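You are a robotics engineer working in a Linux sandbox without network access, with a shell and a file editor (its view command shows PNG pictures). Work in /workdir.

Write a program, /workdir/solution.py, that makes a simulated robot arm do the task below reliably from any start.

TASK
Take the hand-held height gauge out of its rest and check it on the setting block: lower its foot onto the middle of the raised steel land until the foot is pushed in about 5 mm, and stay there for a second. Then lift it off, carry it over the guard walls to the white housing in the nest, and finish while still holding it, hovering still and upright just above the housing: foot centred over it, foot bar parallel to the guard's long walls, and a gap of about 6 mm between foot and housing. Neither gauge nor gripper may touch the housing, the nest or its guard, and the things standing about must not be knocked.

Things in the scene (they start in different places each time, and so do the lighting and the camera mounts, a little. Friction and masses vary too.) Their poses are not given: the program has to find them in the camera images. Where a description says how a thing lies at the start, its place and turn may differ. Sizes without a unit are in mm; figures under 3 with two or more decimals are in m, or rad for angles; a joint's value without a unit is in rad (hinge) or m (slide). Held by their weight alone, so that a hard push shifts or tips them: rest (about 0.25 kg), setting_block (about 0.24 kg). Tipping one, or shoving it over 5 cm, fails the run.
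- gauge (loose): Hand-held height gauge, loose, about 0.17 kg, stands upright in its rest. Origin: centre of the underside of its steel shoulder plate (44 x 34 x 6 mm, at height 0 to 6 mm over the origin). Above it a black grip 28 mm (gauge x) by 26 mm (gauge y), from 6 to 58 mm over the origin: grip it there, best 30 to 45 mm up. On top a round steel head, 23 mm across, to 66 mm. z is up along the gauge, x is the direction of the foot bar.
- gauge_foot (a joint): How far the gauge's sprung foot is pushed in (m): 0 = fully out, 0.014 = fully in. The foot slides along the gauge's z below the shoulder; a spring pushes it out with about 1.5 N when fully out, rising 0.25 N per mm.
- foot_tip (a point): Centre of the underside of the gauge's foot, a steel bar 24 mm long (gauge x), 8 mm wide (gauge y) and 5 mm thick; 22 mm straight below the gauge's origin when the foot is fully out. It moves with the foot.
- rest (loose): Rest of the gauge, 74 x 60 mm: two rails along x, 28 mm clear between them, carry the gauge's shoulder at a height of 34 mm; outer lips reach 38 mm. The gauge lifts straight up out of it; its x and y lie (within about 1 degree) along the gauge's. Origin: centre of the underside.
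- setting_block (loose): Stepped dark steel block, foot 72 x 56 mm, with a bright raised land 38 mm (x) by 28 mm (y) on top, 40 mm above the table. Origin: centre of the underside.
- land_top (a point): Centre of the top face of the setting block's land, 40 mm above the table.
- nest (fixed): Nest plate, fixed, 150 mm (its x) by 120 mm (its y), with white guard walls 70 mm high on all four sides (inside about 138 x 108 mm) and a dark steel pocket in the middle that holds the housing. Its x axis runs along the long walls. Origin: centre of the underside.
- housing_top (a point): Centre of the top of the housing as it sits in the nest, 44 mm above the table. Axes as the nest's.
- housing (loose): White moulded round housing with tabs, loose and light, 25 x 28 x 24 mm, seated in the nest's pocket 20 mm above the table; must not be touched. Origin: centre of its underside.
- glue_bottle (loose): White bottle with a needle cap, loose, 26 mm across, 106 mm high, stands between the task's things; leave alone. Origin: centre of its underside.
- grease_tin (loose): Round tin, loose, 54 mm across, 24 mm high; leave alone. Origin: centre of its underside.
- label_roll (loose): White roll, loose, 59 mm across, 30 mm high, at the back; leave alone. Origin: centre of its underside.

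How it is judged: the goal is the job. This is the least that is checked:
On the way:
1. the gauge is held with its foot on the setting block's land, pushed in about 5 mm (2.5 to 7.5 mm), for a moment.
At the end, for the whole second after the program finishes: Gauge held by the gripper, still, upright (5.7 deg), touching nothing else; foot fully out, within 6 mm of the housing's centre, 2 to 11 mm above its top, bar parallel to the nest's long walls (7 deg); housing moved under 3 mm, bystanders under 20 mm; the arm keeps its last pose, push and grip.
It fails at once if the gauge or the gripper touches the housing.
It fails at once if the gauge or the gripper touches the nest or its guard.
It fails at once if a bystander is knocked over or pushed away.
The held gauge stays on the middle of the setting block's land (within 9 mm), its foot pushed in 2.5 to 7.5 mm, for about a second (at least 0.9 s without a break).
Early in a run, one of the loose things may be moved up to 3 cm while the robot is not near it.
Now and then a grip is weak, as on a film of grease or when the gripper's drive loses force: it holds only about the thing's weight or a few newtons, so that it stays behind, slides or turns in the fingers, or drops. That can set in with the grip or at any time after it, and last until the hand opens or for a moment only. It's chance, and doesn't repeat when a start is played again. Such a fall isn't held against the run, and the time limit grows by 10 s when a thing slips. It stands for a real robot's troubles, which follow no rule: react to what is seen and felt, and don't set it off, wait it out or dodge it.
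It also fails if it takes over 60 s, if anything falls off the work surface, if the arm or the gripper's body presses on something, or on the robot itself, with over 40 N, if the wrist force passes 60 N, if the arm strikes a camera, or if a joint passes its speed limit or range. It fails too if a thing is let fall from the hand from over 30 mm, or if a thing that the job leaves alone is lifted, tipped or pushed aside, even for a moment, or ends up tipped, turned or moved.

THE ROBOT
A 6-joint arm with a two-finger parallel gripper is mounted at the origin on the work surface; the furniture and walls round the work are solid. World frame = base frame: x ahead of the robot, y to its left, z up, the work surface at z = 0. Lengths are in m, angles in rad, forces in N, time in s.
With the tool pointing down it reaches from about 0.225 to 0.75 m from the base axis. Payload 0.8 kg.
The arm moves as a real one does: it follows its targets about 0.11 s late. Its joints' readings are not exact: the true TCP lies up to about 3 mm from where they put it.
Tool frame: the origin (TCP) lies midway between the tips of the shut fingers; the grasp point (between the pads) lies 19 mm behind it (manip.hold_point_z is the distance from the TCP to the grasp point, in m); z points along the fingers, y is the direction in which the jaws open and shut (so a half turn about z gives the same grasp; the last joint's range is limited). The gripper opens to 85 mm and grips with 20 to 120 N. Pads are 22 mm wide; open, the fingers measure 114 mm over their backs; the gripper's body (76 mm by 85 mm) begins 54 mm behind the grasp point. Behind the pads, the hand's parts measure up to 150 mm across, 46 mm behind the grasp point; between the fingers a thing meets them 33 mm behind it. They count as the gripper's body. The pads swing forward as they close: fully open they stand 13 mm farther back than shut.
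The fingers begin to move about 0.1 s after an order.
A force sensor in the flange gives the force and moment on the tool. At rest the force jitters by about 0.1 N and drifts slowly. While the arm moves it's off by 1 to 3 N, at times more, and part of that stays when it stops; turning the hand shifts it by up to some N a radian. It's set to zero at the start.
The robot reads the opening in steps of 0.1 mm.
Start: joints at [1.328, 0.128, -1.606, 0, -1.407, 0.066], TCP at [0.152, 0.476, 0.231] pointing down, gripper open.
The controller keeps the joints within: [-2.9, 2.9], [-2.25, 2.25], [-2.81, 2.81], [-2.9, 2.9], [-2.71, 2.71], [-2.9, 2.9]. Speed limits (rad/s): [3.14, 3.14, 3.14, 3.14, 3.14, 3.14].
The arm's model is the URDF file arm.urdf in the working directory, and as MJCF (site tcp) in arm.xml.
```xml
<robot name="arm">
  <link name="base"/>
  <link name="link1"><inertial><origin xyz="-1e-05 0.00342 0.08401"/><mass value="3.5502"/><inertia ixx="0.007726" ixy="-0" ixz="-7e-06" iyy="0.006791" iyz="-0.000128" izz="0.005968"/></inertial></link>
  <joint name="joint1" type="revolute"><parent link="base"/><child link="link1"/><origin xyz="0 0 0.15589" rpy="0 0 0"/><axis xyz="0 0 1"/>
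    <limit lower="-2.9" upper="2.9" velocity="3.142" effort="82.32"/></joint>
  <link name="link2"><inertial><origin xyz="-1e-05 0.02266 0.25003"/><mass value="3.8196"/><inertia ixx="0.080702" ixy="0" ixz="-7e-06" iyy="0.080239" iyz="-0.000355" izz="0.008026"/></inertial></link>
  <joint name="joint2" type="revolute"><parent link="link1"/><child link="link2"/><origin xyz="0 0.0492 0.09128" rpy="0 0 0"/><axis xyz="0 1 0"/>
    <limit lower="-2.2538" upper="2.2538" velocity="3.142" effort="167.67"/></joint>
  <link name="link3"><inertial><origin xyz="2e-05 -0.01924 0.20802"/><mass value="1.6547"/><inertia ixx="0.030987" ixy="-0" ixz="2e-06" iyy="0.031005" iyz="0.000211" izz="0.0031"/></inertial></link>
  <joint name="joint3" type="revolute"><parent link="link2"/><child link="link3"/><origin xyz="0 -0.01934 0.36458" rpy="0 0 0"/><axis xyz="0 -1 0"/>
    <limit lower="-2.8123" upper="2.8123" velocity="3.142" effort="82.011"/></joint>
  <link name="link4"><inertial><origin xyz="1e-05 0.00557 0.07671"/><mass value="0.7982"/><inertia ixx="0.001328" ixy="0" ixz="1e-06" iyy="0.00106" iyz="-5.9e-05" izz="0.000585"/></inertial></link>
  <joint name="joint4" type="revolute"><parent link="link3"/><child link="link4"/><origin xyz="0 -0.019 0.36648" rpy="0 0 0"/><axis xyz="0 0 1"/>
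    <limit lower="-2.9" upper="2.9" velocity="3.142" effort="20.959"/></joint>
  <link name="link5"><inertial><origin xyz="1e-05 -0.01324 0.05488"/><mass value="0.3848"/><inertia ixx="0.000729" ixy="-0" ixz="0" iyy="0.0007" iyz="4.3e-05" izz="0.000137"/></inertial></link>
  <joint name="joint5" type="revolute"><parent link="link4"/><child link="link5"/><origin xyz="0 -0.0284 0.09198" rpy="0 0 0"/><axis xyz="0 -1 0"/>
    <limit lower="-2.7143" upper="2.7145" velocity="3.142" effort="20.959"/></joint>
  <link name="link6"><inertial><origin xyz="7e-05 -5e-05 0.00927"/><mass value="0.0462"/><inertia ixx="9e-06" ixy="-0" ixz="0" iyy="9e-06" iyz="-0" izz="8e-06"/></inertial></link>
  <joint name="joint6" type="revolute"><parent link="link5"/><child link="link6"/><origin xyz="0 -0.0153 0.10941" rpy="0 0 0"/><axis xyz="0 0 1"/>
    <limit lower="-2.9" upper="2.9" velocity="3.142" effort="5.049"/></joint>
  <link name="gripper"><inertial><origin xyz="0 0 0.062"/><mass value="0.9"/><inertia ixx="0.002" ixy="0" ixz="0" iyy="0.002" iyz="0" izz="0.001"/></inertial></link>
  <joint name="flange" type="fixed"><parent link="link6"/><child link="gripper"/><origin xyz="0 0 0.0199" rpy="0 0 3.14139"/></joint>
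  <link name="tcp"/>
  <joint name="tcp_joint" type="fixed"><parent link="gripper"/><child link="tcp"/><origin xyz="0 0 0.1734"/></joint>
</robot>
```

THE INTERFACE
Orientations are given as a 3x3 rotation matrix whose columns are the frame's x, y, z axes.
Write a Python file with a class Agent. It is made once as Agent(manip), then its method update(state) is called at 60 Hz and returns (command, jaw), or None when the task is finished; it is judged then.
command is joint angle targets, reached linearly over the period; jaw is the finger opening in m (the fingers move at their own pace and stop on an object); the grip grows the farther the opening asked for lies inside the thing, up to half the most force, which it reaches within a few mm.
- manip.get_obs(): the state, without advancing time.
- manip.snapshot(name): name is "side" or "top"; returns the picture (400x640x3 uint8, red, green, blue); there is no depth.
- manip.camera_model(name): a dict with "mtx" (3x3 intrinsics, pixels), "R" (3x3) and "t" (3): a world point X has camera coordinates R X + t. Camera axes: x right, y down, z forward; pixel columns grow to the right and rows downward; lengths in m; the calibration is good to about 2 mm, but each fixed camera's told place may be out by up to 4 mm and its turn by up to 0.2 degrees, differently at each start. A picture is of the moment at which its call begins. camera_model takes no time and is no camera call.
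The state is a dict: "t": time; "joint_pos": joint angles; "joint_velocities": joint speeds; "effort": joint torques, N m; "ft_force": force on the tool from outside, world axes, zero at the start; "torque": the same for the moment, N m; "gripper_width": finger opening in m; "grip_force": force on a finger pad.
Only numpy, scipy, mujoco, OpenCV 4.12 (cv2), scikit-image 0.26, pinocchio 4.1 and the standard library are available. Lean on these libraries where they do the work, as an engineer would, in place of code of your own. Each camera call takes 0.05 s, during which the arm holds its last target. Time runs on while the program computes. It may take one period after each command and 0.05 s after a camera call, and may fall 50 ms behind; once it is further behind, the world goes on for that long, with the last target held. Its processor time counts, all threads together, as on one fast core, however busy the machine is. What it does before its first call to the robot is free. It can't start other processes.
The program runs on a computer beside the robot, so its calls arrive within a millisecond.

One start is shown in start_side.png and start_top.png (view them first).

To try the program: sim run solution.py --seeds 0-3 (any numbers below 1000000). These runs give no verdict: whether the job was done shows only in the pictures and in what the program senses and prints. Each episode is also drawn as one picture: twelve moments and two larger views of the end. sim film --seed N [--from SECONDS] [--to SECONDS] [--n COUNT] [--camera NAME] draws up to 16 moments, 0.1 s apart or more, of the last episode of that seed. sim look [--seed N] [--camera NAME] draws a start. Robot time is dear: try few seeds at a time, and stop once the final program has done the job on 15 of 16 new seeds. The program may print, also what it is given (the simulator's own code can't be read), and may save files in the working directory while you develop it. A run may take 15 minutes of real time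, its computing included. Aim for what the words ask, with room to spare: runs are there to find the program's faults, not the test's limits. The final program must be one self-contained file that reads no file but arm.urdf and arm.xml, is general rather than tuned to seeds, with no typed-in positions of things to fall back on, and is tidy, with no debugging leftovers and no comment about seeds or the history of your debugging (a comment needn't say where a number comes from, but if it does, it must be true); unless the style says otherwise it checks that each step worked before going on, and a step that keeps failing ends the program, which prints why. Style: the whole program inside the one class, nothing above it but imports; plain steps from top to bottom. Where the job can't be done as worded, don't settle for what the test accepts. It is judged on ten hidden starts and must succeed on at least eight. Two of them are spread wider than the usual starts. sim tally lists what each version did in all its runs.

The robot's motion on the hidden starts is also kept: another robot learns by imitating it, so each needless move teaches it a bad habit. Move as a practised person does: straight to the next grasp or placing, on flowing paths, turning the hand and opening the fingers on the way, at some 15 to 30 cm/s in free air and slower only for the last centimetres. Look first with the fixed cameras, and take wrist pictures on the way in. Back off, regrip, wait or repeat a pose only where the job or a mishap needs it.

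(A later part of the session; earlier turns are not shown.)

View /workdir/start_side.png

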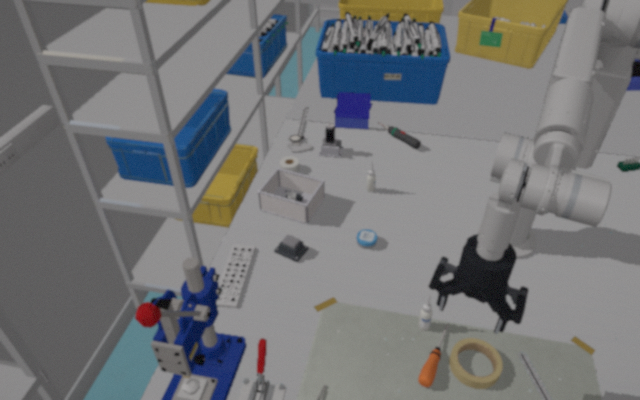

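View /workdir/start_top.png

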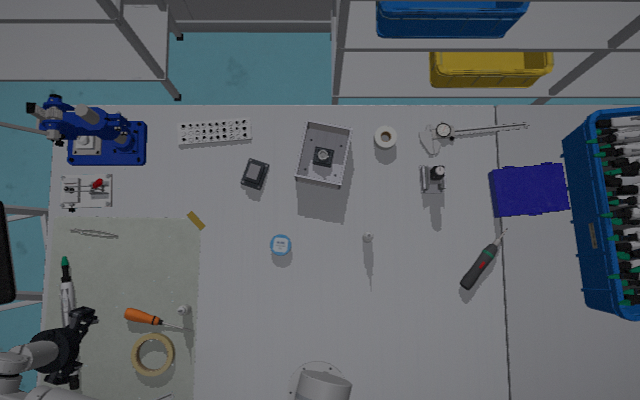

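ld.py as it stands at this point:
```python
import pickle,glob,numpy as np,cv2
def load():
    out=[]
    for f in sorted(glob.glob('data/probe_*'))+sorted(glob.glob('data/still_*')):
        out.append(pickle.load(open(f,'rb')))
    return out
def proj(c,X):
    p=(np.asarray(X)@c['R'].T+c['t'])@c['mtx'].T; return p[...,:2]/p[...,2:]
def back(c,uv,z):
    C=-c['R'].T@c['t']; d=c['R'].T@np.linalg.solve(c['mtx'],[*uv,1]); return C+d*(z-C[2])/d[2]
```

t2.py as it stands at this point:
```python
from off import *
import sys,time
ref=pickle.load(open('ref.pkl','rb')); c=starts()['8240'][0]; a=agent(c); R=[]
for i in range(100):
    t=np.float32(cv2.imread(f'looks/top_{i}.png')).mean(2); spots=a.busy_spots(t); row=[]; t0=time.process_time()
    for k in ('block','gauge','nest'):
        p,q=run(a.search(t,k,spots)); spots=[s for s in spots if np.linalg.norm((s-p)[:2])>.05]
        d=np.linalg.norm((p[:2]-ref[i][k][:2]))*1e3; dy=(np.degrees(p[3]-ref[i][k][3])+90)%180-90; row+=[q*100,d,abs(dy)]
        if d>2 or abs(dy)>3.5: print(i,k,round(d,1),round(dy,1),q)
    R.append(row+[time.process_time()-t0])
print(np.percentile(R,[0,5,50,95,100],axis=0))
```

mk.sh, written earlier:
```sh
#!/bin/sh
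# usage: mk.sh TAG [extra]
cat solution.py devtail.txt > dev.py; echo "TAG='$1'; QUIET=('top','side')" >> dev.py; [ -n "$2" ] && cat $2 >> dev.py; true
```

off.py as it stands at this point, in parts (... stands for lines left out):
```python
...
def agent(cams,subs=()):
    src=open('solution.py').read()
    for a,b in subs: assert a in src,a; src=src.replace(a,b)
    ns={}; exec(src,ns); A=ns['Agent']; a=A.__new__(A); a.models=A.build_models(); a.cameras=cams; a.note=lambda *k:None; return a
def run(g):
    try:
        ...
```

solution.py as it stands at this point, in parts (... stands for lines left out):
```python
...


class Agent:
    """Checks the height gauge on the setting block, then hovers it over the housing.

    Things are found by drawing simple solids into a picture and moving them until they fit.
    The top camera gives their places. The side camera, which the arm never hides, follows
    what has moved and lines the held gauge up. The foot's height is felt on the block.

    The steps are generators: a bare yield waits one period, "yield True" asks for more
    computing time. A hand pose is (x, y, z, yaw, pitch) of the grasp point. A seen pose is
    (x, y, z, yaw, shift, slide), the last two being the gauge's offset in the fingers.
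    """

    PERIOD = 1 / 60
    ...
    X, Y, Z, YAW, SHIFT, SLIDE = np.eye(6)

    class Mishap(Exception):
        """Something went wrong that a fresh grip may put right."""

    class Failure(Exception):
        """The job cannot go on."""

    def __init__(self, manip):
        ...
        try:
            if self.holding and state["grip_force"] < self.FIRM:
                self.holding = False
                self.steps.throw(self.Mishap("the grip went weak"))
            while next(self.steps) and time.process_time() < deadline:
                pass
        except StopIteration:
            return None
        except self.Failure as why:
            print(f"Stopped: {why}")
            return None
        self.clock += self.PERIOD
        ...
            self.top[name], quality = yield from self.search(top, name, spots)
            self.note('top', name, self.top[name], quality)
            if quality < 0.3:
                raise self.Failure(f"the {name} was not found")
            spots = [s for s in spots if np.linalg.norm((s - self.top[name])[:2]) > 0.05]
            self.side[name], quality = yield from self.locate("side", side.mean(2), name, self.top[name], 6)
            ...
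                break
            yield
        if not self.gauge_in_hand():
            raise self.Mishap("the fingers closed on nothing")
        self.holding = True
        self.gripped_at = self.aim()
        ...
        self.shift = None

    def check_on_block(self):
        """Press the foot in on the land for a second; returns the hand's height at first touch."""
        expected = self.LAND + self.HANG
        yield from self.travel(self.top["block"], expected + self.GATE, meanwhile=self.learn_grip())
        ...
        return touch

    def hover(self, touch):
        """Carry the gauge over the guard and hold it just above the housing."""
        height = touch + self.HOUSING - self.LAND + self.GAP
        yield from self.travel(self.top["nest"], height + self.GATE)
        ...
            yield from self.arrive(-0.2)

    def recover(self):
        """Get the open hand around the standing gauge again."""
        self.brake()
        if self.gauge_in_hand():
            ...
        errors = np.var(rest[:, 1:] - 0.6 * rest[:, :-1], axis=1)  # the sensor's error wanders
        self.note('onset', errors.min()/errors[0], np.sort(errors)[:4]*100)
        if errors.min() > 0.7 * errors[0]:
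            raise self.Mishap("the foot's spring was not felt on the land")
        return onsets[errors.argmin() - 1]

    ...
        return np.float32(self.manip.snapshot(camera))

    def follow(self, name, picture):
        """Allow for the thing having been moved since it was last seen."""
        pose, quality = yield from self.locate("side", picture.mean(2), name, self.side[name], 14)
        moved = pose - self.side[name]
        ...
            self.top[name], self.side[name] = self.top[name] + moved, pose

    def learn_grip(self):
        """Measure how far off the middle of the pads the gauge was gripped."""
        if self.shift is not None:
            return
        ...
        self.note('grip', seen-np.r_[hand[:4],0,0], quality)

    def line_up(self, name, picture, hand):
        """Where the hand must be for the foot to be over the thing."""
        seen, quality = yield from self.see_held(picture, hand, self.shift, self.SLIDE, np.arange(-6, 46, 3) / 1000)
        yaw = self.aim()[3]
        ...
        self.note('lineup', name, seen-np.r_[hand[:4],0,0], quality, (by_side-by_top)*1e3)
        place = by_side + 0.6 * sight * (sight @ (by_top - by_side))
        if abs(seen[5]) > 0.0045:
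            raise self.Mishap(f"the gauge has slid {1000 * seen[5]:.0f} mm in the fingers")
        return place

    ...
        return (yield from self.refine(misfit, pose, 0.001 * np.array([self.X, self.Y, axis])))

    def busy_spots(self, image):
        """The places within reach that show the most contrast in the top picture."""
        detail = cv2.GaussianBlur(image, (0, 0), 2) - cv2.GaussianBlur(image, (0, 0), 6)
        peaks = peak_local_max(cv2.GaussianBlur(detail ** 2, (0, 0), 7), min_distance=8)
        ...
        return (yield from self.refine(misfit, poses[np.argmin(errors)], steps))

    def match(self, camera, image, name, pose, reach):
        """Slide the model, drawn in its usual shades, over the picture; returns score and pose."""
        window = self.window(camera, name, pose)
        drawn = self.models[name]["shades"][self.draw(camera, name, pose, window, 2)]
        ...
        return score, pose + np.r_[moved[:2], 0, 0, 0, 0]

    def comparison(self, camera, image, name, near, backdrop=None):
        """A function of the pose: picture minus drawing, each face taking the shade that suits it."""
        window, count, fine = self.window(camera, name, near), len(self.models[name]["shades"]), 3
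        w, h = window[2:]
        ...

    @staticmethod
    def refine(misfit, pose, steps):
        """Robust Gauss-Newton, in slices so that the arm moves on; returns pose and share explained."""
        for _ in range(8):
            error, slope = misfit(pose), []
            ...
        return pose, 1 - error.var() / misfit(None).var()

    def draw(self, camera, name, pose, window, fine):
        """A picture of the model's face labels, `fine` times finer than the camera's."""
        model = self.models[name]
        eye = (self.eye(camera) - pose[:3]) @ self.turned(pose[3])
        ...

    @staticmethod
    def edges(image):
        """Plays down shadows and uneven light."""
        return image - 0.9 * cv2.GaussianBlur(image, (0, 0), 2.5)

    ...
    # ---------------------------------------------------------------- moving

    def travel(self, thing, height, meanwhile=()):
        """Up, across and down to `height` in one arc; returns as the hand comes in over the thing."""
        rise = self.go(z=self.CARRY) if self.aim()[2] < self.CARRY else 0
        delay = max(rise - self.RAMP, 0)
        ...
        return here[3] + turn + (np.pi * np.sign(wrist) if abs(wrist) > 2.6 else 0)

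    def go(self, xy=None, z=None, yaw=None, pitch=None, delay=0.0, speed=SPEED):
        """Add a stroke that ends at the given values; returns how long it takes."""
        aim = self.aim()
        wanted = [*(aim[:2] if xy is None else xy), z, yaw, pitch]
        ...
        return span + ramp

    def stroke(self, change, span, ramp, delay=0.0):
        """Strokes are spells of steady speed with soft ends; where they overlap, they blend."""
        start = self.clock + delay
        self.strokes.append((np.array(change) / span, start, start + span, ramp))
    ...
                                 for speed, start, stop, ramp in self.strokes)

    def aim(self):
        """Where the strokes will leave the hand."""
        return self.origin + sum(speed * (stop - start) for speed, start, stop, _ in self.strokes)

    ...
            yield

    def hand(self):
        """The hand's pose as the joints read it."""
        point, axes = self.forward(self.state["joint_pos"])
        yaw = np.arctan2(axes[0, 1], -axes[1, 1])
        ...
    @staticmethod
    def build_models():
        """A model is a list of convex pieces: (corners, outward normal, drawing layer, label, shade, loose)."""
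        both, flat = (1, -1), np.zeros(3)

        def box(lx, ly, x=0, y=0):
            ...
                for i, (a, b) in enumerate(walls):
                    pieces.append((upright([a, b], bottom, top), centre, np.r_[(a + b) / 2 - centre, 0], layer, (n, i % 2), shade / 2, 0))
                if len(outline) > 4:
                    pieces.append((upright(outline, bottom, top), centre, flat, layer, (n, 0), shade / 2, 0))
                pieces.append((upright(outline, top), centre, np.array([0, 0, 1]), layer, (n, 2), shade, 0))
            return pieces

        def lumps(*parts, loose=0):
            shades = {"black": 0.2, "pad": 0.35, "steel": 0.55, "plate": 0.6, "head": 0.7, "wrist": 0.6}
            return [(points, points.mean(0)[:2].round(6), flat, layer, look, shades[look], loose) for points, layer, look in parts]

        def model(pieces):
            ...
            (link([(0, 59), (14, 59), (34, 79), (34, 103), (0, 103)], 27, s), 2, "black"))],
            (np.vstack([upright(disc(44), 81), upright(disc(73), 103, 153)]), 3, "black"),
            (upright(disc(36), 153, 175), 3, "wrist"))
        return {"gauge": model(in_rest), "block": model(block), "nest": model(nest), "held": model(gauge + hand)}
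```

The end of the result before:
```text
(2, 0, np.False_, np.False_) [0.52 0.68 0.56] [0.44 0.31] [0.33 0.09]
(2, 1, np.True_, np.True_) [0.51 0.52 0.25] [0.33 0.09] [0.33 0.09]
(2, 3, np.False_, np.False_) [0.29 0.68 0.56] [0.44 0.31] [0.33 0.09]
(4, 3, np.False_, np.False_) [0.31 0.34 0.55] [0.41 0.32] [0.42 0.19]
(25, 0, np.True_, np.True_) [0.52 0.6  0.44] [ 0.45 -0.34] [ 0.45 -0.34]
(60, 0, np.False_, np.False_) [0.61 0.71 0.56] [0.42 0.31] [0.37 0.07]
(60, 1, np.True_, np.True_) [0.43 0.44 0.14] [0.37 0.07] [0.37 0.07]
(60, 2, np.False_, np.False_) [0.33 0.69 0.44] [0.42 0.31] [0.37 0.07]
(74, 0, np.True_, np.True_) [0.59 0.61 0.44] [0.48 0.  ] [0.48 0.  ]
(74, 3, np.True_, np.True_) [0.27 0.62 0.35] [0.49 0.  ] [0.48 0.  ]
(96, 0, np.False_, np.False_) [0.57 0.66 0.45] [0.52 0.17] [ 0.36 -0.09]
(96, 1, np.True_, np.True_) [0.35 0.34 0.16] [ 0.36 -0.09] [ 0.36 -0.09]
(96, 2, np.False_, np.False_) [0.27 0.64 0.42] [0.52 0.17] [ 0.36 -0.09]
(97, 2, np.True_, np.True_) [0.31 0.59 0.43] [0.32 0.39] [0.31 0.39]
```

```bash
cd /workdir; cat > drop.txt <<'E'
def job(self):
    yield from self.survey(); yield from self.reach(); yield from self.grip()
    self.holding=False
    a=self.aim(); self.go(z=.19); yield from self.wait(.4); self.go(xy=.7*a[:2]+.3*np.array([.5,0])); yield from self.wait(.5)
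    self.jaw=.03; yield from self.wait(.8)
    a=self.aim(); ang=np.arctan2(a[1],a[0]); ang-=.75*np.sign(ang); self.go(xy=.42*np.array([np.cos(ang),np.sin(ang)]),z=.22); yield from self.arrive(-.1)
    self.picture('top'); self.picture('side')
Agent.job=job
E
./mk.sh drop drop.txt; sim run dev.py --seeds 22-25 | grep -v -e drawn -e printed;  python3 - <<'E'
import pickle,numpy as np
r=pickle.load(open('/workdir/data/r_20787_a.pkl','rb'))
for l in r['log'][::2]:
    if 3.9<l['t']<6.6: print(round(l['t'],2),round(l['gripper_width']*1e3,1),round(l['grip_force'],1),round(l['hand'][2]*1e3,1),round(l['ft_force'][2],1),end=' | ')
E
```

```text
seed 22: ran (8.88 s)
  peaks (forces smoothed over 0.04 s; joint_speed as a share of its limit): {'wrist_N': 3.79, 'joint_speed': 0.29}
    2.88 follow gauge [-0.0, 0.4, 0.0, -0.8, 0.0, 0.0] 0.65
    3619_drop
seed 23: ran (10.17 s)
  peaks (forces smoothed over 0.04 s; joint_speed as a share of its limit): {'wrist_N': 4.24, 'joint_speed': 0.27}
    4.30 follow gauge [0.3, -1.6, 0.0, 0.4, 0.0, 0.0] 0.79
    33141_drop
seed 24: ran (9.68 s)
  peaks (forces smoothed over 0.04 s; joint_speed as a share of its limit): {'wrist_N': 4.83, 'joint_speed': 0.32}
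    3.95 follow gauge [-0.1, 0.6, 0.0, 0.6, 0.0, 0.0] 0.74
    15474_drop
seed 25: ran (8.78 s)
  peaks (forces smoothed over 0.04 s; joint_speed as a share of its limit): {'wrist_N': 4.67, 'joint_speed': 0.27}
    3.00 follow gauge [0.3, -0.2, 0.0, 0.1, 0.0, 0.0] 0.62
    23909_drop
4 run
3.92 49.8 0.0 74.5 0.1 | 3.95 44.7 0.0 74.5 0.2 | 3.98 39.9 0.0 74.5 0.6 | 4.02 34.7 0.0 74.5 0.3 | 4.05 29.8 0.4 74.6 1.9 | 4.08 27.3 59.6 74.7 3.7 | 4.17 27.3 59.6 74.7 2.1 | 4.2 27.3 59.6 74.7 2.1 | 4.23 27.3 59.6 74.7 2.2 | 4.27 27.3 59.6 74.8 1.6 | 4.3 27.3 59.4 74.8 -1.7 | 4.33 27.6 32.1 75.3 -1.7 | 4.37 27.9 18.4 76.6 -1.8 | 4.4 27.9 15.5 79.1 -2.5 | 4.43 27.9 13.2 82.9 -1.8 | 4.47 27.9 11.2 87.5 -1.7 | 4.55 27.9 7.6 98.4 0.4 | 4.63 26.0 63.4 102.4 -1.8 | 4.67 26.0 63.4 102.6 -2.1 | 4.7 26.0 63.4 102.6 -2.6 | 4.73 26.0 63.4 102.6 -2.4 | 4.77 26.0 63.4 102.6 -2.3 | 4.8 26.0 63.4 102.6 -2.4 | 4.83 26.0 63.4 102.6 -2.5 | 4.87 26.0 63.4 102.6 -2.6 | 4.9 26.0 63.4 102.6 -2.5 | 4.93 26.0 63.4 102.6 -2.4 | 4.97 26.0 63.4 102.5 -2.3 | 5.0 26.0 63.4 102.3 -2.0 | 5.03 26.0 63.4 102.1 -2.1 | 5.07 26.0 63.9 101.9 1.9 | 5.1 26.0 64.3 101.9 5.9 | 5.13 26.0 64.4 101.9 5.7 | 5.17 26.0 64.5 101.8 7.5 | 5.2 27.5 21.4 101.6 -0.1 | 5.23 31.8 0.0 101.1 0.5 | 5.27 36.7 0.0 100.5 0.4 | 5.3 41.7 0.0 99.9 -0.1 | 5.33 46.7 0.0 99.5 -0.1 | 5.37 51.6 0.0 99.2 0.4 | 5.4 56.5 0.0 99.1 0.6 | 5.43 57.8 0.0 99.1 0.6 | 5.47 57.9 0.0 99.1 0.2 | 5.5 57.9 0.0 99.1 0.1 | 5.53 57.9 0.0 99.0 0.7 | 5.57 57.9 0.0 99.0 0.5 | 5.6 57.9 0.0 98.7 0.4 | 5.63 57.9 0.0 98.2 0.5 | 5.67 57.9 0.0 97.3 0.5 | 5.7 57.9 0.0 96.0 0.8 | 5.73 57.9 0.0 94.2 0.9 | 5.77 57.9 0.0 91.9 0.0 | 5.8 57.9 0.0 89.3 0.7 | 5.83 57.9 0.0 86.6 0.4 | 5.87 57.9 0.0 83.8 0.6 | 5.9 57.9 0.0 81.1 -0.7 | 5.93 57.9 0.0 78.8 -0.4 | 5.97 57.9 0.0 76.8 -0.2 | 6.0 57.9 0.0 75.4 0.3 | 6.03 57.9 0.0 74.4 0.3 | 6.07 57.9 0.0 73.9 0.3 | 6.1 57.9 0.0 73.8 0.6 | 6.13 57.9 0.0 73.8 0.8 | 6.17 56.6 0.0 73.8 0.6 | 6.2 52.1 0.0 73.7 0.3 | 6.23 47.3 0.0 73.8 0.6 | 6.27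 42.4 0.0 73.8 0.4 | 6.3 37.4 0.0 73.8 0.3 | 6.33 32.2 0.0 73.8 0.5 | 6.37 27.5 37.8 73.8 11.9 | 6.45 27.3 60.5 73.9 3.0 | 6.48 27.3 60.5 73.9 3.5 | 6.52 27.3 60.5 73.9 3.5 | 6.55 27.3 60.5 73.9 1.4 | 6.58 27.3 60.1 74.0 -2.5 |
```

```bash
cd /workdir; python3 - <<'E'
import pickle,glob,cv2,numpy as np
from ld import proj
T=[];S=[]
for f in sorted(glob.glob('data/r_*drop*')):
    r=pickle.load(open(f,'rb')); p=[l for l in r['log'] if l['jaw']==.03][10]['hand'][:3]*[1,1,0]
    for k,c,O in ((-2,'top',T),(-1,'side',S)):
        u,v=proj(r['cams'][c],p); O.append(cv2.resize(cv2.convertScaleAbs(cv2.getRectSubPix(r['pics'][k][1],(110,110),(u,v))[...,::-1],alpha=1.3),(460,460),interpolation=cv2.INTER_CUBIC))
cv2.imwrite('m0.png',np.vstack([np.hstack(T),np.hstack(S)]))
E
```

View /workdir/m0.png

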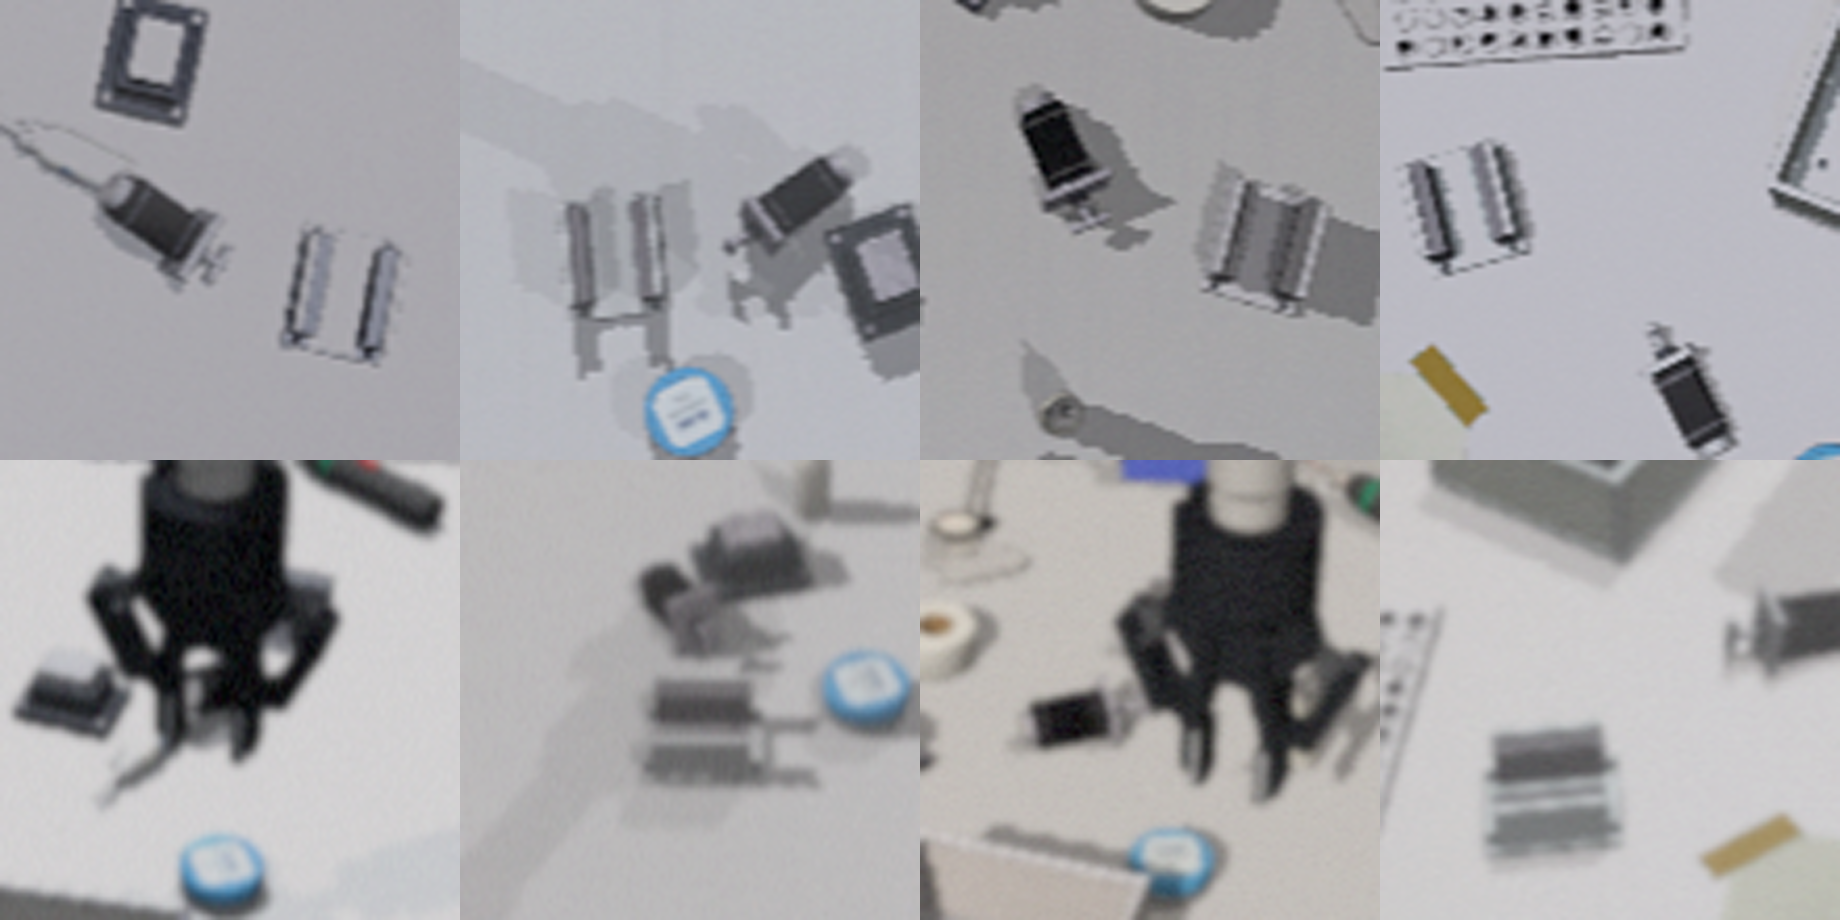

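```bash
cd /workdir; cp solution.py v1.py; cat > solution.py <<'E'
import time

import cv2
import mujoco
import numpy as np
from scipy.spatial.transform import Rotation
from skimage.feature import peak_local_max


class Agent:
    """Checks the height gauge on the setting block, then hovers it over the housing.

    Things are found by drawing simple solids and moving them until they fit the picture.
    The top camera gives their places. The side camera, which can see under the hand, follows
    what has moved and lines the held gauge up. The foot's height is felt on the block.

    The steps are generators: a bare yield waits one period, "yield True" asks for more
    computing time. A hand pose is (x, y, z, yaw, pitch) of the grasp point. A seen pose is
    (x, y, z, yaw, shift, slide), the last two being the gauge's offset along and down the pads.
    """

    PERIOD = 1 / 60
    SPEED, TURN_SPEED, JOINT_SPEED, RAMP = 0.28, 1.2, 1.8, 0.4
    OPEN, SHUT = 0.058, 0.020
    FIRM = 30.0                      # least pad force of a sound grip
    RAILS, LAND, HOUSING = 0.034, 0.040, 0.044
    GRIP_UP = 0.040                  # from the gauge's origin up to the grasp point
    HANG = GRIP_UP + 0.023           # from the grasp point down to the foot tip
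    CARRY = 0.130 + HANG             # the foot clears the bottle and the guard
    GATE = 0.050                     # room under the foot until the grip has been looked at
    PRESS, GAP = 0.005, 0.006
    BLUR = {"top": 0.5, "side": 1.1}
    X, Y, Z, YAW, SHIFT, SLIDE = np.eye(6)

    class Mishap(Exception):
        """Something went wrong that a fresh grip may put right."""

    class Failure(Exception):
        """The job cannot go on."""

    def __init__(self, manip):
        cv2.setNumThreads(1)
        self.models = self.build_models()
        self.arm = mujoco.MjModel.from_xml_path("arm.xml")
        self.kinematics = mujoco.MjData(self.arm)
        self.manip = manip
        self.cameras = {name: manip.camera_model(name) for name in ("top", "side")}
        self.state = manip.get_obs()
        self.joints = np.array(self.state["joint_pos"])
        self.origin, self.strokes, self.clock = self.hand(), [], 0.0
        self.jaw, self.holding = self.state["gripper_width"], False
        self.top, self.side = {}, {}            # each thing's pose, as each camera has it
        self.backdrop = None                    # the side picture before the hand came in
        self.stands = []                        # hand poses at which the gauge can be let go
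        self.grip_view = self.shift = self.first_shift = None
        self.steps = self.job()

    def update(self, state):
        self.state = state
        deadline = time.process_time() + 0.7 * self.PERIOD
        try:
            if self.holding and state["grip_force"] < self.FIRM:
                self.steps.throw(self.Mishap("the grip went weak"))
            while next(self.steps) and time.process_time() < deadline:
                pass
        except StopIteration:
            return None
        except self.Failure as why:
            print(f"Stopped: {why}")
            return None
        joints = self.solve(self.target(self.clock + self.PERIOD), self.joints)
        haste = max(1.0, np.abs(joints - self.joints).max() / (self.JOINT_SPEED * self.PERIOD))
        self.clock += self.PERIOD / haste
        self.joints = self.joints + (joints - self.joints) / haste
        return self.joints, self.jaw

    # ---------------------------------------------------------------- the job

    def job(self):
        yield from self.survey()
        for attempt in range(4):
            try:
                yield from self.recover() if attempt else self.reach()
                yield from self.grip()
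                touch = yield from self.check_on_block()
                yield from self.hover(touch)
                return
            except self.Mishap as why:
                print(f"Mishap: {why}")
                self.holding = False
        raise self.Failure("four tries ended in a mishap")

    def survey(self):
        """Find the block, the gauge and the nest in both cameras."""
        top, side = self.picture("top").mean(2), self.picture("side")
        self.backdrop = side.max(2)
        spots = self.busy_spots(top)
        for name in ("block", "gauge", "nest"):
            self.top[name], quality = yield from self.search(top, name, spots)
            self.note('top', name, self.top[name], quality)
            if quality < 0.45:
                raise self.Failure(f"the {name} was not found")
            spots = [spot for spot in spots if self.apart(spot, self.top[name]) > 0.05]
            self.side[name], quality = yield from self.locate("side", side.mean(2), name, self.top[name], 6)
            self.note('side', name, self.side[name]-self.top[name], quality)

    def reach(self):
        """Bring the hand down around the gauge in its rest."""
        self.jaw = self.OPEN
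        height = self.RAILS + self.GRIP_UP
        yield from self.travel(self.top["gauge"], height + 0.075)
        yield from self.follow("gauge", self.picture("side"))
        self.go(xy=self.top["gauge"], yaw=self.facing(self.top["gauge"]), z=height)
        self.stands[:1] = [self.aim()]
        yield from self.arrive()

    def grip(self):
        """Close along the gauge's x axis, which shows the hand broadside to the side camera."""
        yield from self.close()
        self.holding = True
        self.grip_view, self.shift = (self.picture("side"), self.hand()), None

    def check_on_block(self):
        """Press the foot in on the land for a second; returns the hand's height at first touch."""
        expected = self.LAND + self.HANG
        yield from self.travel(self.top["block"], expected + self.GATE, meanwhile=self.learn_grip())
        picture, hand = self.picture("side"), self.hand()
        yield from self.follow("block", picture)
        self.go(xy=(yield from self.line_up("block", picture, hand)), z=expected + 0.008)
        self.stands[1:] = [self.aim() - [0, 0, 0.008, 0, 0]]
        touch = yield from self.feel_land(0.008 + self.PRESS)
        self.note('touch', (touch-expected)*1e3)
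        if abs(touch - expected) > 0.001:
            self.go(z=touch - self.PRESS)
            yield from self.arrive()
        yield from self.wait(1.0)
        return touch

    def hover(self, touch):
        """Carry the gauge over the guard and hold it just above the housing."""
        height = touch + self.HOUSING - self.LAND + self.GAP
        yield from self.travel(self.top["nest"], height + self.GATE)
        self.go(xy=(yield from self.line_up("nest", self.picture("side"), self.hand())), z=height + 0.010)
        yield from self.arrive(0.25)
        self.stroke([0, 0, -0.010, 0, 0], 0.3, 0.25)
        yield from self.arrive(-0.1)
        place = yield from self.line_up("nest", self.picture("side"), self.hand())
        self.note('left', (place-self.aim()[:2])*1e3)
        if self.apart(place, self.aim()) > 0.003:
            self.go(xy=place)
            yield from self.arrive(-0.2)

    def close(self):
        self.jaw = self.SHUT
        yield from self.wait(0.7, until=lambda: self.state["grip_force"] > 1.5 * self.FIRM)
        if self.empty():
            raise self.Mishap("the fingers closed on nothing")

    def empty(self):
        return self.state["gripper_width"] < self.SHUT + 0.0015

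    def feel_land(self, depth):
        """Creep down by `depth`; returns the height from which the force followed the foot's spring."""
        yield from self.arrive(0.15)
        span = depth / 0.015
        self.stroke([0, 0, -depth, 0, 0], span, 0.1)
        yield from self.wait(0.3)
        heights, forces = np.zeros((2, round(span / self.PERIOD)))
        for i in range(len(heights)):
            heights[i], forces[i] = self.hand()[2], self.state["ft_force"][2]
            if forces[i] > forces[0] + 8:
                raise self.Mishap("the gauge met something hard")
            yield
        onsets = (heights[2:-4] + heights[3:-3]) / 2
        pressed = onsets[:, None] - heights
        left = np.vstack([forces, forces - (pressed > 0) * (1.5 + 250 * pressed)])
        errors = np.var(left[:, 1:] - 0.6 * left[:, :-1], axis=1)  # discounts the sensor's slow wander
        self.note('onset', errors.min()/errors[0])
        if errors.min() > 0.75 * errors[0]:
            raise self.Mishap("the foot's spring was not felt on the land")
        return onsets[errors.argmin() - 1]

    # ---------------------------------------------------------------- after a mishap

    def recover(self):
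        """Get the open hand around the standing gauge again."""
        self.brake()
        on_land = len(self.stands) > 1 and self.apart(self.aim(), self.stands[1]) < 0.01
        stand = self.stands[1 if on_land else 0]
        if not self.empty():
            yield from self.put_back(stand, 0.0 if on_land else 0.004)
        lost, self.jaw = self.empty(), self.OPEN
        yield from self.wait(0.2)
        if lost and not (yield from self.stayed_behind(stand)):
            yield from self.fetch()
        else:
            self.go(xy=stand, z=stand[2], yaw=stand[3])
            yield from self.arrive()

    def put_back(self, stand, drop):
        """Carry the slipping gauge gently to the stand and lower it until `drop` is left."""
        if self.apart(self.aim(), stand) > 0.01:
            delay = max(self.go(z=self.CARRY + 0.02, speed=0.15) - 0.7, 0)
        else:
            delay = 0
        self.go(xy=stand, yaw=stand[3], delay=delay)
        yield from self.learn_grip()
        yield from self.arrive(0.2, until=self.empty)
        for room, speed in ((drop + 0.015, 0.2), (drop, 0.02)):
            if self.empty() or self.aim()[2] < stand[2] + room:
                continue
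            seen, _ = yield from self.see_held(self.picture("side"), self.hand(), self.shift, self.SLIDE, -6, 45)
            height, free = stand[2] + max(seen[5], 0) + room, self.state["ft_force"][2]
            self.note('putback', seen[5]*1e3, self.hand()[2]*1e3)
            if height < self.aim()[2]:
                self.go(z=height, speed=speed)
                yield from self.arrive(until=lambda: self.empty() or self.state["ft_force"][2] > free + 6)
                self.brake(0.05)
        self.brake()

    def stayed_behind(self, stand):
        """Whether the gauge, having left the fingers, is still upright on the stand."""
        if self.apart(self.aim(), stand) > 0.08:
            return False
        self.go(xy=stand, z=stand[2] + 0.085, yaw=stand[3])
        yield from self.arrive()
        image = self.picture("side").max(2)
        pose, quality = yield from self.locate("side", image, "standing", np.r_[stand[:4], 0, 0], 5, [0])
        self.note('stayed', pose-np.r_[stand[:4],0,0], quality)
        return quality > 0.55

    def fetch(self):
        """Look for the lost gauge from above, and go to it."""
        lost_at = self.aim()
        image = (yield from self.clear_view(lost_at)).mean(2)
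        spots = [spot for spot in self.busy_spots(image)
                 if self.apart(spot, lost_at) < 0.3 and self.apart(spot, self.top["nest"]) > 0.06]
        if not spots:
            raise self.Failure("the lost gauge was not found")
        finds = {}
        for name in ("gauge", "flat", "on edge"):
            finds[name] = yield from self.search(image, name, spots, np.pi if name == "gauge" else 2 * np.pi)
            self.note('lost', name, *finds[name])
        name = max(finds, key=lambda n: finds[n][1])
        pose, quality = finds[name]
        if quality < 0.5:
            raise self.Failure("the lost gauge was not found")
        if name == "gauge":
            self.side[name], self.top[name] = self.side[name] + pose - self.top[name], pose
            yield from self.reach()
        else:
            if not (yield from self.follow("block", image, "top")):
                yield from self.follow("block", self.picture("side"))
            yield from self.stand_up(pose)

    def stand_up(self, lying):
        """Take the lying gauge with a leaning hand, stand it on the land and straighten the hand."""
        pick, above, sense = yield from self.plan_stand_up(lying)
        lean = self.turned(*pick[3:])[:, 2]
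        across = self.go(xy=pick[:2] + 0.04 * lean[:2], yaw=pick[3], pitch=pick[4])
        self.go(z=0.09, delay=across - 0.3)
        self.jaw = 0.050
        yield from self.arrive(0.3)
        self.go(xy=pick, z=pick[2], speed=0.08)
        free = self.state["ft_force"][2]
        yield from self.arrive(until=lambda: self.state["ft_force"][2] > free + 10)
        self.brake(0.05)
        yield from self.close()

        # The shoulder holds the gauge's foot end up, by more when it lies on edge.
        flat = self.state["gripper_width"] > 0.0264
        dip, axis_height = (0.073, 0.0143) if flat else (0.145, 0.0166)
        off_axis = sense * (self.aim()[2] - axis_height) * self.turned(above[3])[:2, 0]
        rise = self.go(z=self.CARRY)
        across = self.go(xy=above[:2] - off_axis, yaw=above[3], pitch=above[4] - sense * dip, delay=rise - 0.5)
        self.go(z=self.LAND + self.HANG + 0.014, delay=rise + across - 0.8, speed=0.15)
        try:
            yield from self.arrive(0.3, until=self.empty)
            if self.empty():
                raise self.Mishap("the gauge fell again")
            touch = yield from self.feel_land(0.022)
            self.note('stood', (touch-self.LAND-self.HANG)*1e3, flat)
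        except self.Mishap:
            if self.empty():
                raise
            raise self.Failure("the fallen gauge could not be stood on the land")
        self.go(z=touch - 0.0005)
        yield from self.arrive(-0.1)
        for self.jaw in np.linspace(self.state["gripper_width"] - 0.003, self.OPEN, 24):
            yield
        self.go(xy=above, z=self.LAND + self.HANG - 0.002, pitch=0)
        if not flat:
            self.go(yaw=self.facing(above, above[3]), delay=0.6)
        self.stands[1:] = [self.aim()]
        yield from self.arrive()

    def plan_stand_up(self, lying):
        """Choose the lean and the swing that ask least of the joints and keep the wrist over the bench."""
        land, here, plans = self.top["block"][:2], self.aim(), []
        for sense in (1, -1):
            yaw = lying[3] + np.pi * (sense < 0)
            yaw = here[3] + (yaw - here[3] + np.pi) % (2 * np.pi) - np.pi
            for lean in (0.55, 0.3):
                pick = np.r_[lying[:2], 0.026, yaw, sense * lean]
                lifted = np.r_[pick[:2], self.CARRY, pick[3:]]
                for turn in np.arange(-6, 7) * np.pi / 6:
                    above = np.r_[land, self.CARRY, yaw + turn, sense * (lean - np.pi / 2)]
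                    wrist = land + 0.285 * self.turned(*above[3:])[:2, 2]
                    if 0.3 < np.linalg.norm(wrist) < 0.62 and abs(wrist[1]) < 0.38:
                        down = np.r_[land, self.LAND + self.HANG, above[3:]]
                        effort = self.rehearse([lifted, pick, lifted, above, down, down * [1, 1, 1, 1, 0]])
                        plans.append((effort - 3 * lean, pick, above, sense))
                        yield True
        effort, *plan = min(plans, key=lambda p: p[0], default=(np.inf,))
        self.note('plan', effort, len(plans), *plan)
        if effort == np.inf:
            raise self.Failure("the fallen gauge lies out of the arm's reach")
        return plan

    def clear_view(self, place):
        """Swing the arm away from the place; returns a top picture."""
        bearing = np.arctan2(place[1], place[0])
        bearing -= np.copysign(0.85, bearing)
        rise = self.go(z=self.CARRY + 0.03)
        self.go(xy=0.4 * self.turned(bearing)[:2, 0], pitch=0, delay=max(rise - 0.6, 0))
        yield from self.arrive()
        return self.picture("top")

    # ---------------------------------------------------------------- looking

    def picture(self, camera):
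        return np.float32(self.manip.snapshot(camera))

    def follow(self, name, picture, camera="side"):
        """Allow for the thing having been moved since it was last seen."""
        last = (self.side if camera == "side" else self.top)[name]
        pose, quality = yield from self.locate(camera, np.atleast_3d(picture).mean(2), name, last, 15)
        moved = pose - last
        self.note('follow', name, moved, quality)
        if quality < 0.45:
            return False
        if np.linalg.norm(moved[:2]) > 0.004:
            moved[3] *= abs(moved[3]) > 0.1
            self.top[name], self.side[name] = self.top[name] + moved, self.side[name] + moved
        return True

    def learn_grip(self):
        """Measure how far off the middle of the pads the gauge was gripped."""
        if self.shift is None:
            seen, quality = yield from self.see_held(*self.grip_view, 0.0, self.SHIFT, -12, 12)
            self.note('grip', seen-np.r_[self.grip_view[1][:4],0,0], quality)
            self.shift = seen[4]
            if self.first_shift is None:
                self.first_shift = self.shift * self.turned(seen[3])[:2, 0]

    def line_up(self, name, picture, hand):
        """Where the hand must be for the foot to be over the thing."""
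        seen, quality = yield from self.see_held(picture, hand, self.shift, self.SLIDE, -6, 45)
        in_hand = self.shift * self.turned(self.aim()[3])[:2, 0]
        by_side = self.side[name][:2] - (seen[:2] - hand[:2]) - in_hand
        # The gauge's offset at the first grip is the top camera's error, which is much the same here.
        by_top = self.top[name][:2] + self.first_shift - in_hand
        self.note('lineup', name, seen-np.r_[hand[:4],0,0], quality, (by_side-by_top)*1e3)
        if abs(seen[5]) > 0.0045:
            raise self.Mishap(f"the gauge has slid {1000 * seen[5]:.0f} mm in the fingers")
        # The side camera is sharp across its line of sight, but not along it.
        sight = (by_top - self.eye("side")[:2]) / self.apart(by_top, self.eye("side"))
        depth = sight @ (by_side - by_top)
        return by_side - sight * (depth - 0.3 * np.clip(depth, -0.005, 0.005))

    def see_held(self, picture, hand, shift, axis, least, most):
        """Fit the hand and the gauge in it, the gauge being free along one axis by so many mm."""
        image = picture.max(2)
        _, pose = self.match("side", image, "held", np.r_[hand[:4], shift, 0], 7)
        poses = [pose + offset / 1000 * axis for offset in range(least, most + 1, 3)]
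        pose = yield from self.best(self.comparison("side", image, "held", poses[-1], self.backdrop), poses)
        misfit = self.comparison("side", image, "held", pose, self.backdrop)
        return (yield from self.refine(misfit, pose, 0.001 * np.array([self.X, self.Y, axis])))

    def busy_spots(self, image):
        """The places within reach that show the most contrast in the top picture."""
        detail = cv2.GaussianBlur(image, (0, 0), 2) - cv2.GaussianBlur(image, (0, 0), 6)
        peaks = peak_local_max(cv2.GaussianBlur(detail ** 2, (0, 0), 7), min_distance=8)
        spots = [np.r_[self.unproject("top", (u, v), 0.03)[:2], 0, 0, 0, 0] for v, u in peaks]
        return [s for s in spots if 0.23 < np.hypot(s[0], s[1]) < 0.76 and abs(s[1]) < 1.7 * s[0]][:18]

    def search(self, image, name, spots, period=np.pi):
        """Try the model on every spot in the top picture, then fit it to the likeliest ones."""
        reach, guesses, fits = 20 if name == "nest" else 13, [], []
        for spot in spots:
            tries = [self.match("top", image, name, spot + yaw * self.YAW, reach)
                     for yaw in np.arange(0, period - 0.01, np.pi / 9)]
            guesses.append(max(tries, key=lambda t: t[0]))
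            yield True
        for _, guess in sorted(guesses, key=lambda t: -t[0])[:5]:
            for turn in (0, period / 2):
                fits.append((yield from self.locate("top", image, name, guess + turn * self.YAW, 6, range(-28, 29, 7))))
            if max(quality for _, quality in fits) > 0.52:
                break
        return max(fits, key=lambda fit: fit[1])

    def locate(self, camera, image, name, guess, reach, turns=(-10, 0, 10)):
        """Fit a thing that is within `reach` pixels of the guess; returns its pose and the fit's quality."""
        tries = []
        for turn in np.radians(turns):
            tries.append(self.match(camera, image, name, guess + turn * self.YAW, reach))
            yield True
        poses = [pose for _, pose in sorted(tries, key=lambda t: -t[0])[:4]]
        misfit = self.comparison(camera, image, name, poses[0])
        steps = np.array([0.0008 * self.X, 0.0008 * self.Y, 0.02 * self.YAW])
        pose, explained = yield from self.refine(misfit, (yield from self.best(misfit, poses)), steps)
        return pose, (explained + self.match(camera, image, name, pose, 1)[0]) / 2

    def match(self, camera, image, name, pose, reach):
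        """Slide the model, drawn in its usual shades, over the picture; returns score and pose."""
        window = self.window(camera, name, pose)
        drawn = self.models[name]["shades"][self.draw(camera, name, pose, window, 2)]
        drawn = cv2.GaussianBlur(cv2.resize(drawn, window[2:], interpolation=cv2.INTER_AREA), (0, 0), 0.7)
        seen = self.crop(image, window, reach)
        scores = (cv2.matchTemplate(seen, drawn, cv2.TM_CCOEFF_NORMED)
                  + cv2.matchTemplate(self.edges(seen), self.edges(drawn), cv2.TM_CCOEFF_NORMED))
        _, score, _, at = cv2.minMaxLoc(scores / 2)
        middle = pose[:3] + [0, 0, 0.04]
        moved = self.unproject(camera, self.project(camera, middle) + at - reach, middle[2]) - middle
        return score, pose + np.r_[moved[:2], 0, 0, 0, 0]

    def comparison(self, camera, image, name, near, backdrop=None):
        """A function of the pose: picture minus drawing, each face taking the shade that suits it."""
        window, count, fine = self.window(camera, name, near), len(self.models[name]["shades"]), 3
        w, h = window[2:]
        cell = count * np.add.outer(np.arange(h * fine) // fine * w, np.arange(w * fine) // fine)
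        seen = self.edges(self.crop(image, window)).ravel()

        def misfit(pose=None):
            if pose is None:
                return seen
            cover = np.bincount((cell + self.draw(camera, name, pose, window, fine)).ravel(), minlength=h * w * count)
            cover = cv2.GaussianBlur(np.float32(cover).reshape(h, w, count) / fine ** 2, (0, 0), self.BLUR[camera])
            if backdrop is not None:
                cover = np.dstack([cover, cover[..., 0] * self.crop(backdrop, window) / 100])
            basis = self.edges(cover).reshape(h * w, -1)
            shades = np.linalg.solve(basis.T @ basis + 0.01 * np.eye(basis.shape[1]), basis.T @ seen)
            return seen - basis @ np.float32(shades)
        return misfit

    @staticmethod
    def best(misfit, poses):
        errors = []
        for pose in poses:
            errors.append(np.abs(misfit(pose)).sum())
            yield True
        return poses[np.argmin(errors)]

    @staticmethod
    def refine(misfit, pose, steps):
        """Robust Gauss-Newton, in slices so that the arm moves on; returns pose and share explained."""
        for _ in range(8):
            error, slope = misfit(pose), []
            for step in steps:
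                slope.append((misfit(pose + step) - misfit(pose - step)) / 2)
                yield True
            weighted = slope / (1 + (error / 7) ** 2)
            move = np.clip(-1.3 * np.linalg.lstsq(weighted @ np.transpose(slope), weighted @ error, rcond=None)[0], -4, 4)
            pose = pose + move @ steps
            if abs(move).max() < 0.15:
                break
        return pose, 1 - error.var() / misfit().var()

    def draw(self, camera, name, pose, window, fine):
        """A picture of the model's face labels, `fine` times finer than the camera's."""
        model = self.models[name]
        eye = (self.eye(camera) - pose[:3]) @ self.turned(pose[3])
        pixels = self.project(camera, self.corners(name, pose))
        pixels = np.rint(((pixels - window[:2] + 0.5) * fine - 0.5) * 16).astype(np.int32)
        order = np.argsort(model["layers"] - np.linalg.norm(model["centres"] - eye[:2], axis=1) / 10, kind="stable")
        facing = (model["normals"] * (eye - model["anchors"])).sum(1) >= 0
        labels = np.zeros((window[3] * fine, window[2] * fine), np.uint8)
        for i in order[facing[order]]:
            cv2.fillConvexPoly(labels, cv2.convexHull(pixels[model["spans"][i]]), model["labels"][i], cv2.LINE_8, 4)
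        return labels

    def corners(self, name, pose):
        model = self.models[name]
        corners = model["corners"] + np.outer(model["loose"], [pose[4], 0, -pose[5]])
        return corners @ self.turned(pose[3]).T + pose[:3]

    def window(self, camera, name, pose):
        pixels = self.project(camera, self.corners(name, pose))
        low, high = np.floor(pixels.min(0)) - 4, np.ceil(pixels.max(0)) + 4
        return tuple(int(v) for v in (*low, *(high - low)))

    @staticmethod
    def crop(image, window, pad=0):
        u, v, w, h = window
        return cv2.getRectSubPix(image, (w + 2 * pad, h + 2 * pad), (u + (w - 1) / 2, v + (h - 1) / 2))

    @staticmethod
    def edges(image):
        """Plays down shadows and uneven light."""
        return image - 0.9 * cv2.GaussianBlur(image, (0, 0), 2.5)

    def eye(self, camera):
        return -self.cameras[camera]["R"].T @ self.cameras[camera]["t"]

    def project(self, camera, points):
        model = self.cameras[camera]
        pixels = (points @ model["R"].T + model["t"]) @ model["mtx"].T
        return pixels[..., :2] / pixels[..., 2:]

    def unproject(self, camera, pixel, z):
        model, eye = self.cameras[camera], self.eye(camera)
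        ray = model["R"].T @ np.linalg.solve(model["mtx"], [*pixel, 1])
        return eye + ray * (z - eye[2]) / ray[2]

    # ---------------------------------------------------------------- moving

    def travel(self, thing, height, meanwhile=()):
        """Up, across and down to `height` in one arc; returns as the hand comes in over the thing."""
        near = self.apart(self.aim(), thing) < 0.02
        summit = height if near else self.CARRY
        delay = max(self.go(z=summit) - self.RAMP, 0) if self.aim()[2] < summit else 0
        across = delay + self.go(xy=thing, yaw=self.facing(thing), z=summit, delay=delay)
        self.go(z=height, delay=across - 0.3)
        over = self.clock + across - 0.25
        yield from meanwhile
        yield from self.wait(over - self.clock)

    def facing(self, thing, yaw=None):
        """The nearest hand yaw, within the last joint's range, that puts the jaws along the thing's x axis."""
        here = self.aim()
        turn = ((thing[3] if yaw is None else yaw) - here[3]) % np.pi - np.pi / 2
        last_joint = np.arctan2(thing[1], thing[0]) - here[3] - turn
        return here[3] + turn + (np.pi * np.sign(last_joint) if abs(last_joint) > 2.7 else 0)

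    def go(self, xy=None, z=None, yaw=None, pitch=None, delay=0.0, speed=SPEED):
        """Add a stroke that ends at the given values; returns how long it takes."""
        aim = self.aim()
        wanted = [*(aim if xy is None else xy)[:2], z, yaw, pitch]
        change = np.array([0 if w is None else w - a for w, a in zip(wanted, aim)])
        span = max(np.linalg.norm(change[:3]) / speed, np.linalg.norm(change[3:]) / self.TURN_SPEED, 0.3)
        ramp = min(span, self.RAMP)
        self.stroke(change, span, ramp, delay)
        return span + ramp

    def stroke(self, change, span, ramp, delay=0.0):
        """Strokes are spells of steady speed with soft ends; where they overlap, they blend."""
        start = self.clock + delay
        self.strokes.append((np.array(change) / span, start, start + span, ramp))

    def brake(self, ramp=0.2):
        here = self.target(self.clock)
        speed = (here - self.target(self.clock - 0.001)) / 0.001
        self.origin, self.strokes = here - speed * ramp / 2, [(speed, self.clock - ramp, self.clock, ramp)]

    def target(self, when):
        def eased(t, ramp):
            within = min(max(t, 0), ramp)
            return within / 2 - ramp / (2 * np.pi) * np.sin(np.pi * within / ramp) + max(t - ramp, 0)
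        return self.origin + sum(speed * (eased(when - start, ramp) - eased(when - stop, ramp))
                                 for speed, start, stop, ramp in self.strokes)

    def aim(self):
        """Where the strokes will leave the hand."""
        return self.origin + sum(speed * (stop - start) for speed, start, stop, _ in self.strokes)

    def arrive(self, early=0.0, until=lambda: False):
        yield from self.wait(max(stop + ramp for _, _, stop, ramp in self.strokes) - early - self.clock, until)

    def wait(self, seconds, until=lambda: False):
        end = self.clock + seconds
        while self.clock < end and not until():
            yield

    def rehearse(self, poses):
        """How far the joints would move through the poses; infinite if they cannot."""
        joints, effort = self.joints, 0.0
        for start, end in zip([self.aim(), *poses], poses):
            for pose in np.linspace(start, end, 13)[1:]:
                before, joints = joints, self.solve(pose, joints)
                effort += np.abs(joints - before).max()
                if (np.abs(joints) > self.arm.jnt_range[:, 1] - 0.15).any() or np.abs(joints - before).max() > 0.6:
                    return np.inf
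        return effort

    def hand(self):
        """The hand's pose as the joints read it."""
        point, axes = self.forward(self.state["joint_pos"])
        return np.r_[point, np.arctan2(axes[0, 1], -axes[1, 1]), np.arctan2(-axes[2, 0], -axes[2, 2])]

    def forward(self, joints):
        self.kinematics.qpos[:] = joints
        mujoco.mj_kinematics(self.arm, self.kinematics)
        mujoco.mj_comPos(self.arm, self.kinematics)
        axes = self.kinematics.site_xmat[0].reshape(3, 3).copy()
        return self.kinematics.site_xpos[0] - self.manip.hold_point_z * axes[:, 2], axes

    def solve(self, pose, joints):
        wanted, jacobian = self.turned(*pose[3:]) * [1, -1, -1], np.zeros((6, 6))
        for _ in range(2):
            point, axes = self.forward(joints)
            mujoco.mj_jac(self.arm, self.kinematics, jacobian[:3], jacobian[3:], point, self.arm.site_bodyid[0])
            error = np.r_[pose[:3] - point, Rotation.from_matrix(wanted @ axes.T).as_rotvec()]
            joints = joints + np.linalg.solve(jacobian.T @ jacobian + 1e-5 * np.eye(6), jacobian.T @ error)
        return joints

    @staticmethod
    def turned(yaw, pitch=0.0):
        c, s, cp, sp = np.cos(yaw), np.sin(yaw), np.cos(pitch), np.sin(pitch)
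        return np.array([[c * cp, -s, c * sp], [s * cp, c, s * sp], [-sp, 0, cp]])

    @staticmethod
    def apart(a, b):
        return np.hypot(a[0] - b[0], a[1] - b[1])

E
sed -n '/# ---------------------------------------------------------------- shapes/,$p' v1.py >> solution.py
python3 - <<'E'
s=open('/workdir/solution.py').read()
s=s.replace('''        return {"gauge": model(in_rest), "block": model(block), "nest": model(nest), "held": model(gauge + hand)}
''','''        # The fallen gauge, its head towards +x.
        flat = prisms((box(5, 24, x=-59.5), 14, 22, 0, 0.8), (box(17, 7, x=-48.5), 14, 21, 0, 0.7),
                      (box(6, 44, x=-37), 0, 34, 0, 0.9), (box(52, 26, x=-8), 2, 27, 0, 0.2), (box(8, 20, x=22), 3, 22, 0, 0.8))
        on_edge = prisms((box(5, 8, x=-58), 13, 37, 0, 0.8), (box(17, 7, x=-48), 20, 27, 0, 0.7),
                         (box(6, 34, x=-36), 0, 44, 0, 0.9), (box(52, 24, x=-7), 4, 31, 0, 0.2), (box(8, 20, x=23), 3, 24, 0, 0.8))
        return {"gauge": model(in_rest), "block": model(block), "nest": model(nest), "held": model(gauge + hand),
                "standing": model(gauge), "flat": model(flat), "on edge": model(on_edge)}
''').replace("both, flat = (1, -1), np.zeros(3)","both, any_side = (1, -1), np.zeros(3)").replace("centre, flat, layer","centre, any_side, layer").replace("round(6), flat, layer","round(6), any_side, layer")
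open('/workdir/solution.py','w').write(s)
E
cat > t4.py <<'E'
from off import *
for f in sorted(glob.glob('data/r_*drop*')):
    r=pickle.load(open(f,'rb')); a=agent(r['cams']); p=[l for l in r['log'] if l['jaw']==.03][10]['hand']; im=np.float32(r['pics'][-2][1]).mean(2)
    spots=[s for s in a.busy_spots(im) if a.apart(s,p)<.3 and a.apart(s,r['top']['nest'])>.06]
    for n in ('gauge','flat','on edge'):
        q,Q=run(a.search(im,n,spots,np.pi if n=='gauge' else 2*np.pi)); print(f[7:12],len(spots),n,q[[0,1,3]]*[1e3,1e3,57.3],round(Q,2),round(run(a.locate('top',im,n,q+np.pi*a.YAW,6))[1],2))
E
sed -i 's/a.note=lambda \*k:None; return a/a.note=lambda *k:None; a.top={}; a.side={}; return a/' off.py
export OMP_NUM_THREADS=1 OPENBLAS_NUM_THREADS=1; python3 t2.py > t2.log & python3 t4.py; wait; cat t2.log
```

```text
15474 8 gauge [ 399.1 -109.1  236.4] 0.36 0.33
15474 8 flat [ 409.  -104.7   54. ] 0.69 0.62
15474 8 on edge [ 408.3 -105.2   54.1] 0.63 0.56
23909 5 gauge [423.6 -36.   21.1] 0.31 0.28
23909 5 flat [486.3  15.5 306.8] 0.55 0.5
23909 5 on edge [485.7  16.4 306.7] 0.61 0.51
33141 8 gauge [ 641.3 -177.4   68. ] 0.36 0.36
33141 8 flat [ 535.2 -101.7   24.8] 0.74 0.65
33141 8 on edge [ 533.1 -101.8   24. ] 0.73 0.64
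3619_ 5 gauge [540.3 303.5  15.5] 0.44 0.44
3619_ 5 flat [409.2 153.5 207.7] 0.76 0.69
3619_ 5 on edge [409.4 154.1 208.3] 0.76 0.66
2 nest 244.4 84.6 0.6229381
7 nest 2.4 -0.3 0.71400374
41 nest 3.5 -0.0 0.6993635
60 nest 241.9 88.4 0.6350349
96 nest 309.7 -53.4 0.5543773
[[ 70.4   0.    0.   58.    0.1   0.   51.8   0.2   0.    1.1]
 [ 78.1   0.1   0.   60.4   0.2   0.1  54.6   0.3   0.    1.2]
 [ 84.6   0.3   0.1  71.4   0.5   0.4  69.3   0.6   0.1   1.3]
 [ 88.4   0.6   0.5  80.6   1.    1.1  78.4   1.9   0.7   1.5]
 [ 90.6   0.8   0.9  85.1   2.    2.9  82.2 309.7  88.4   2.5]]
```

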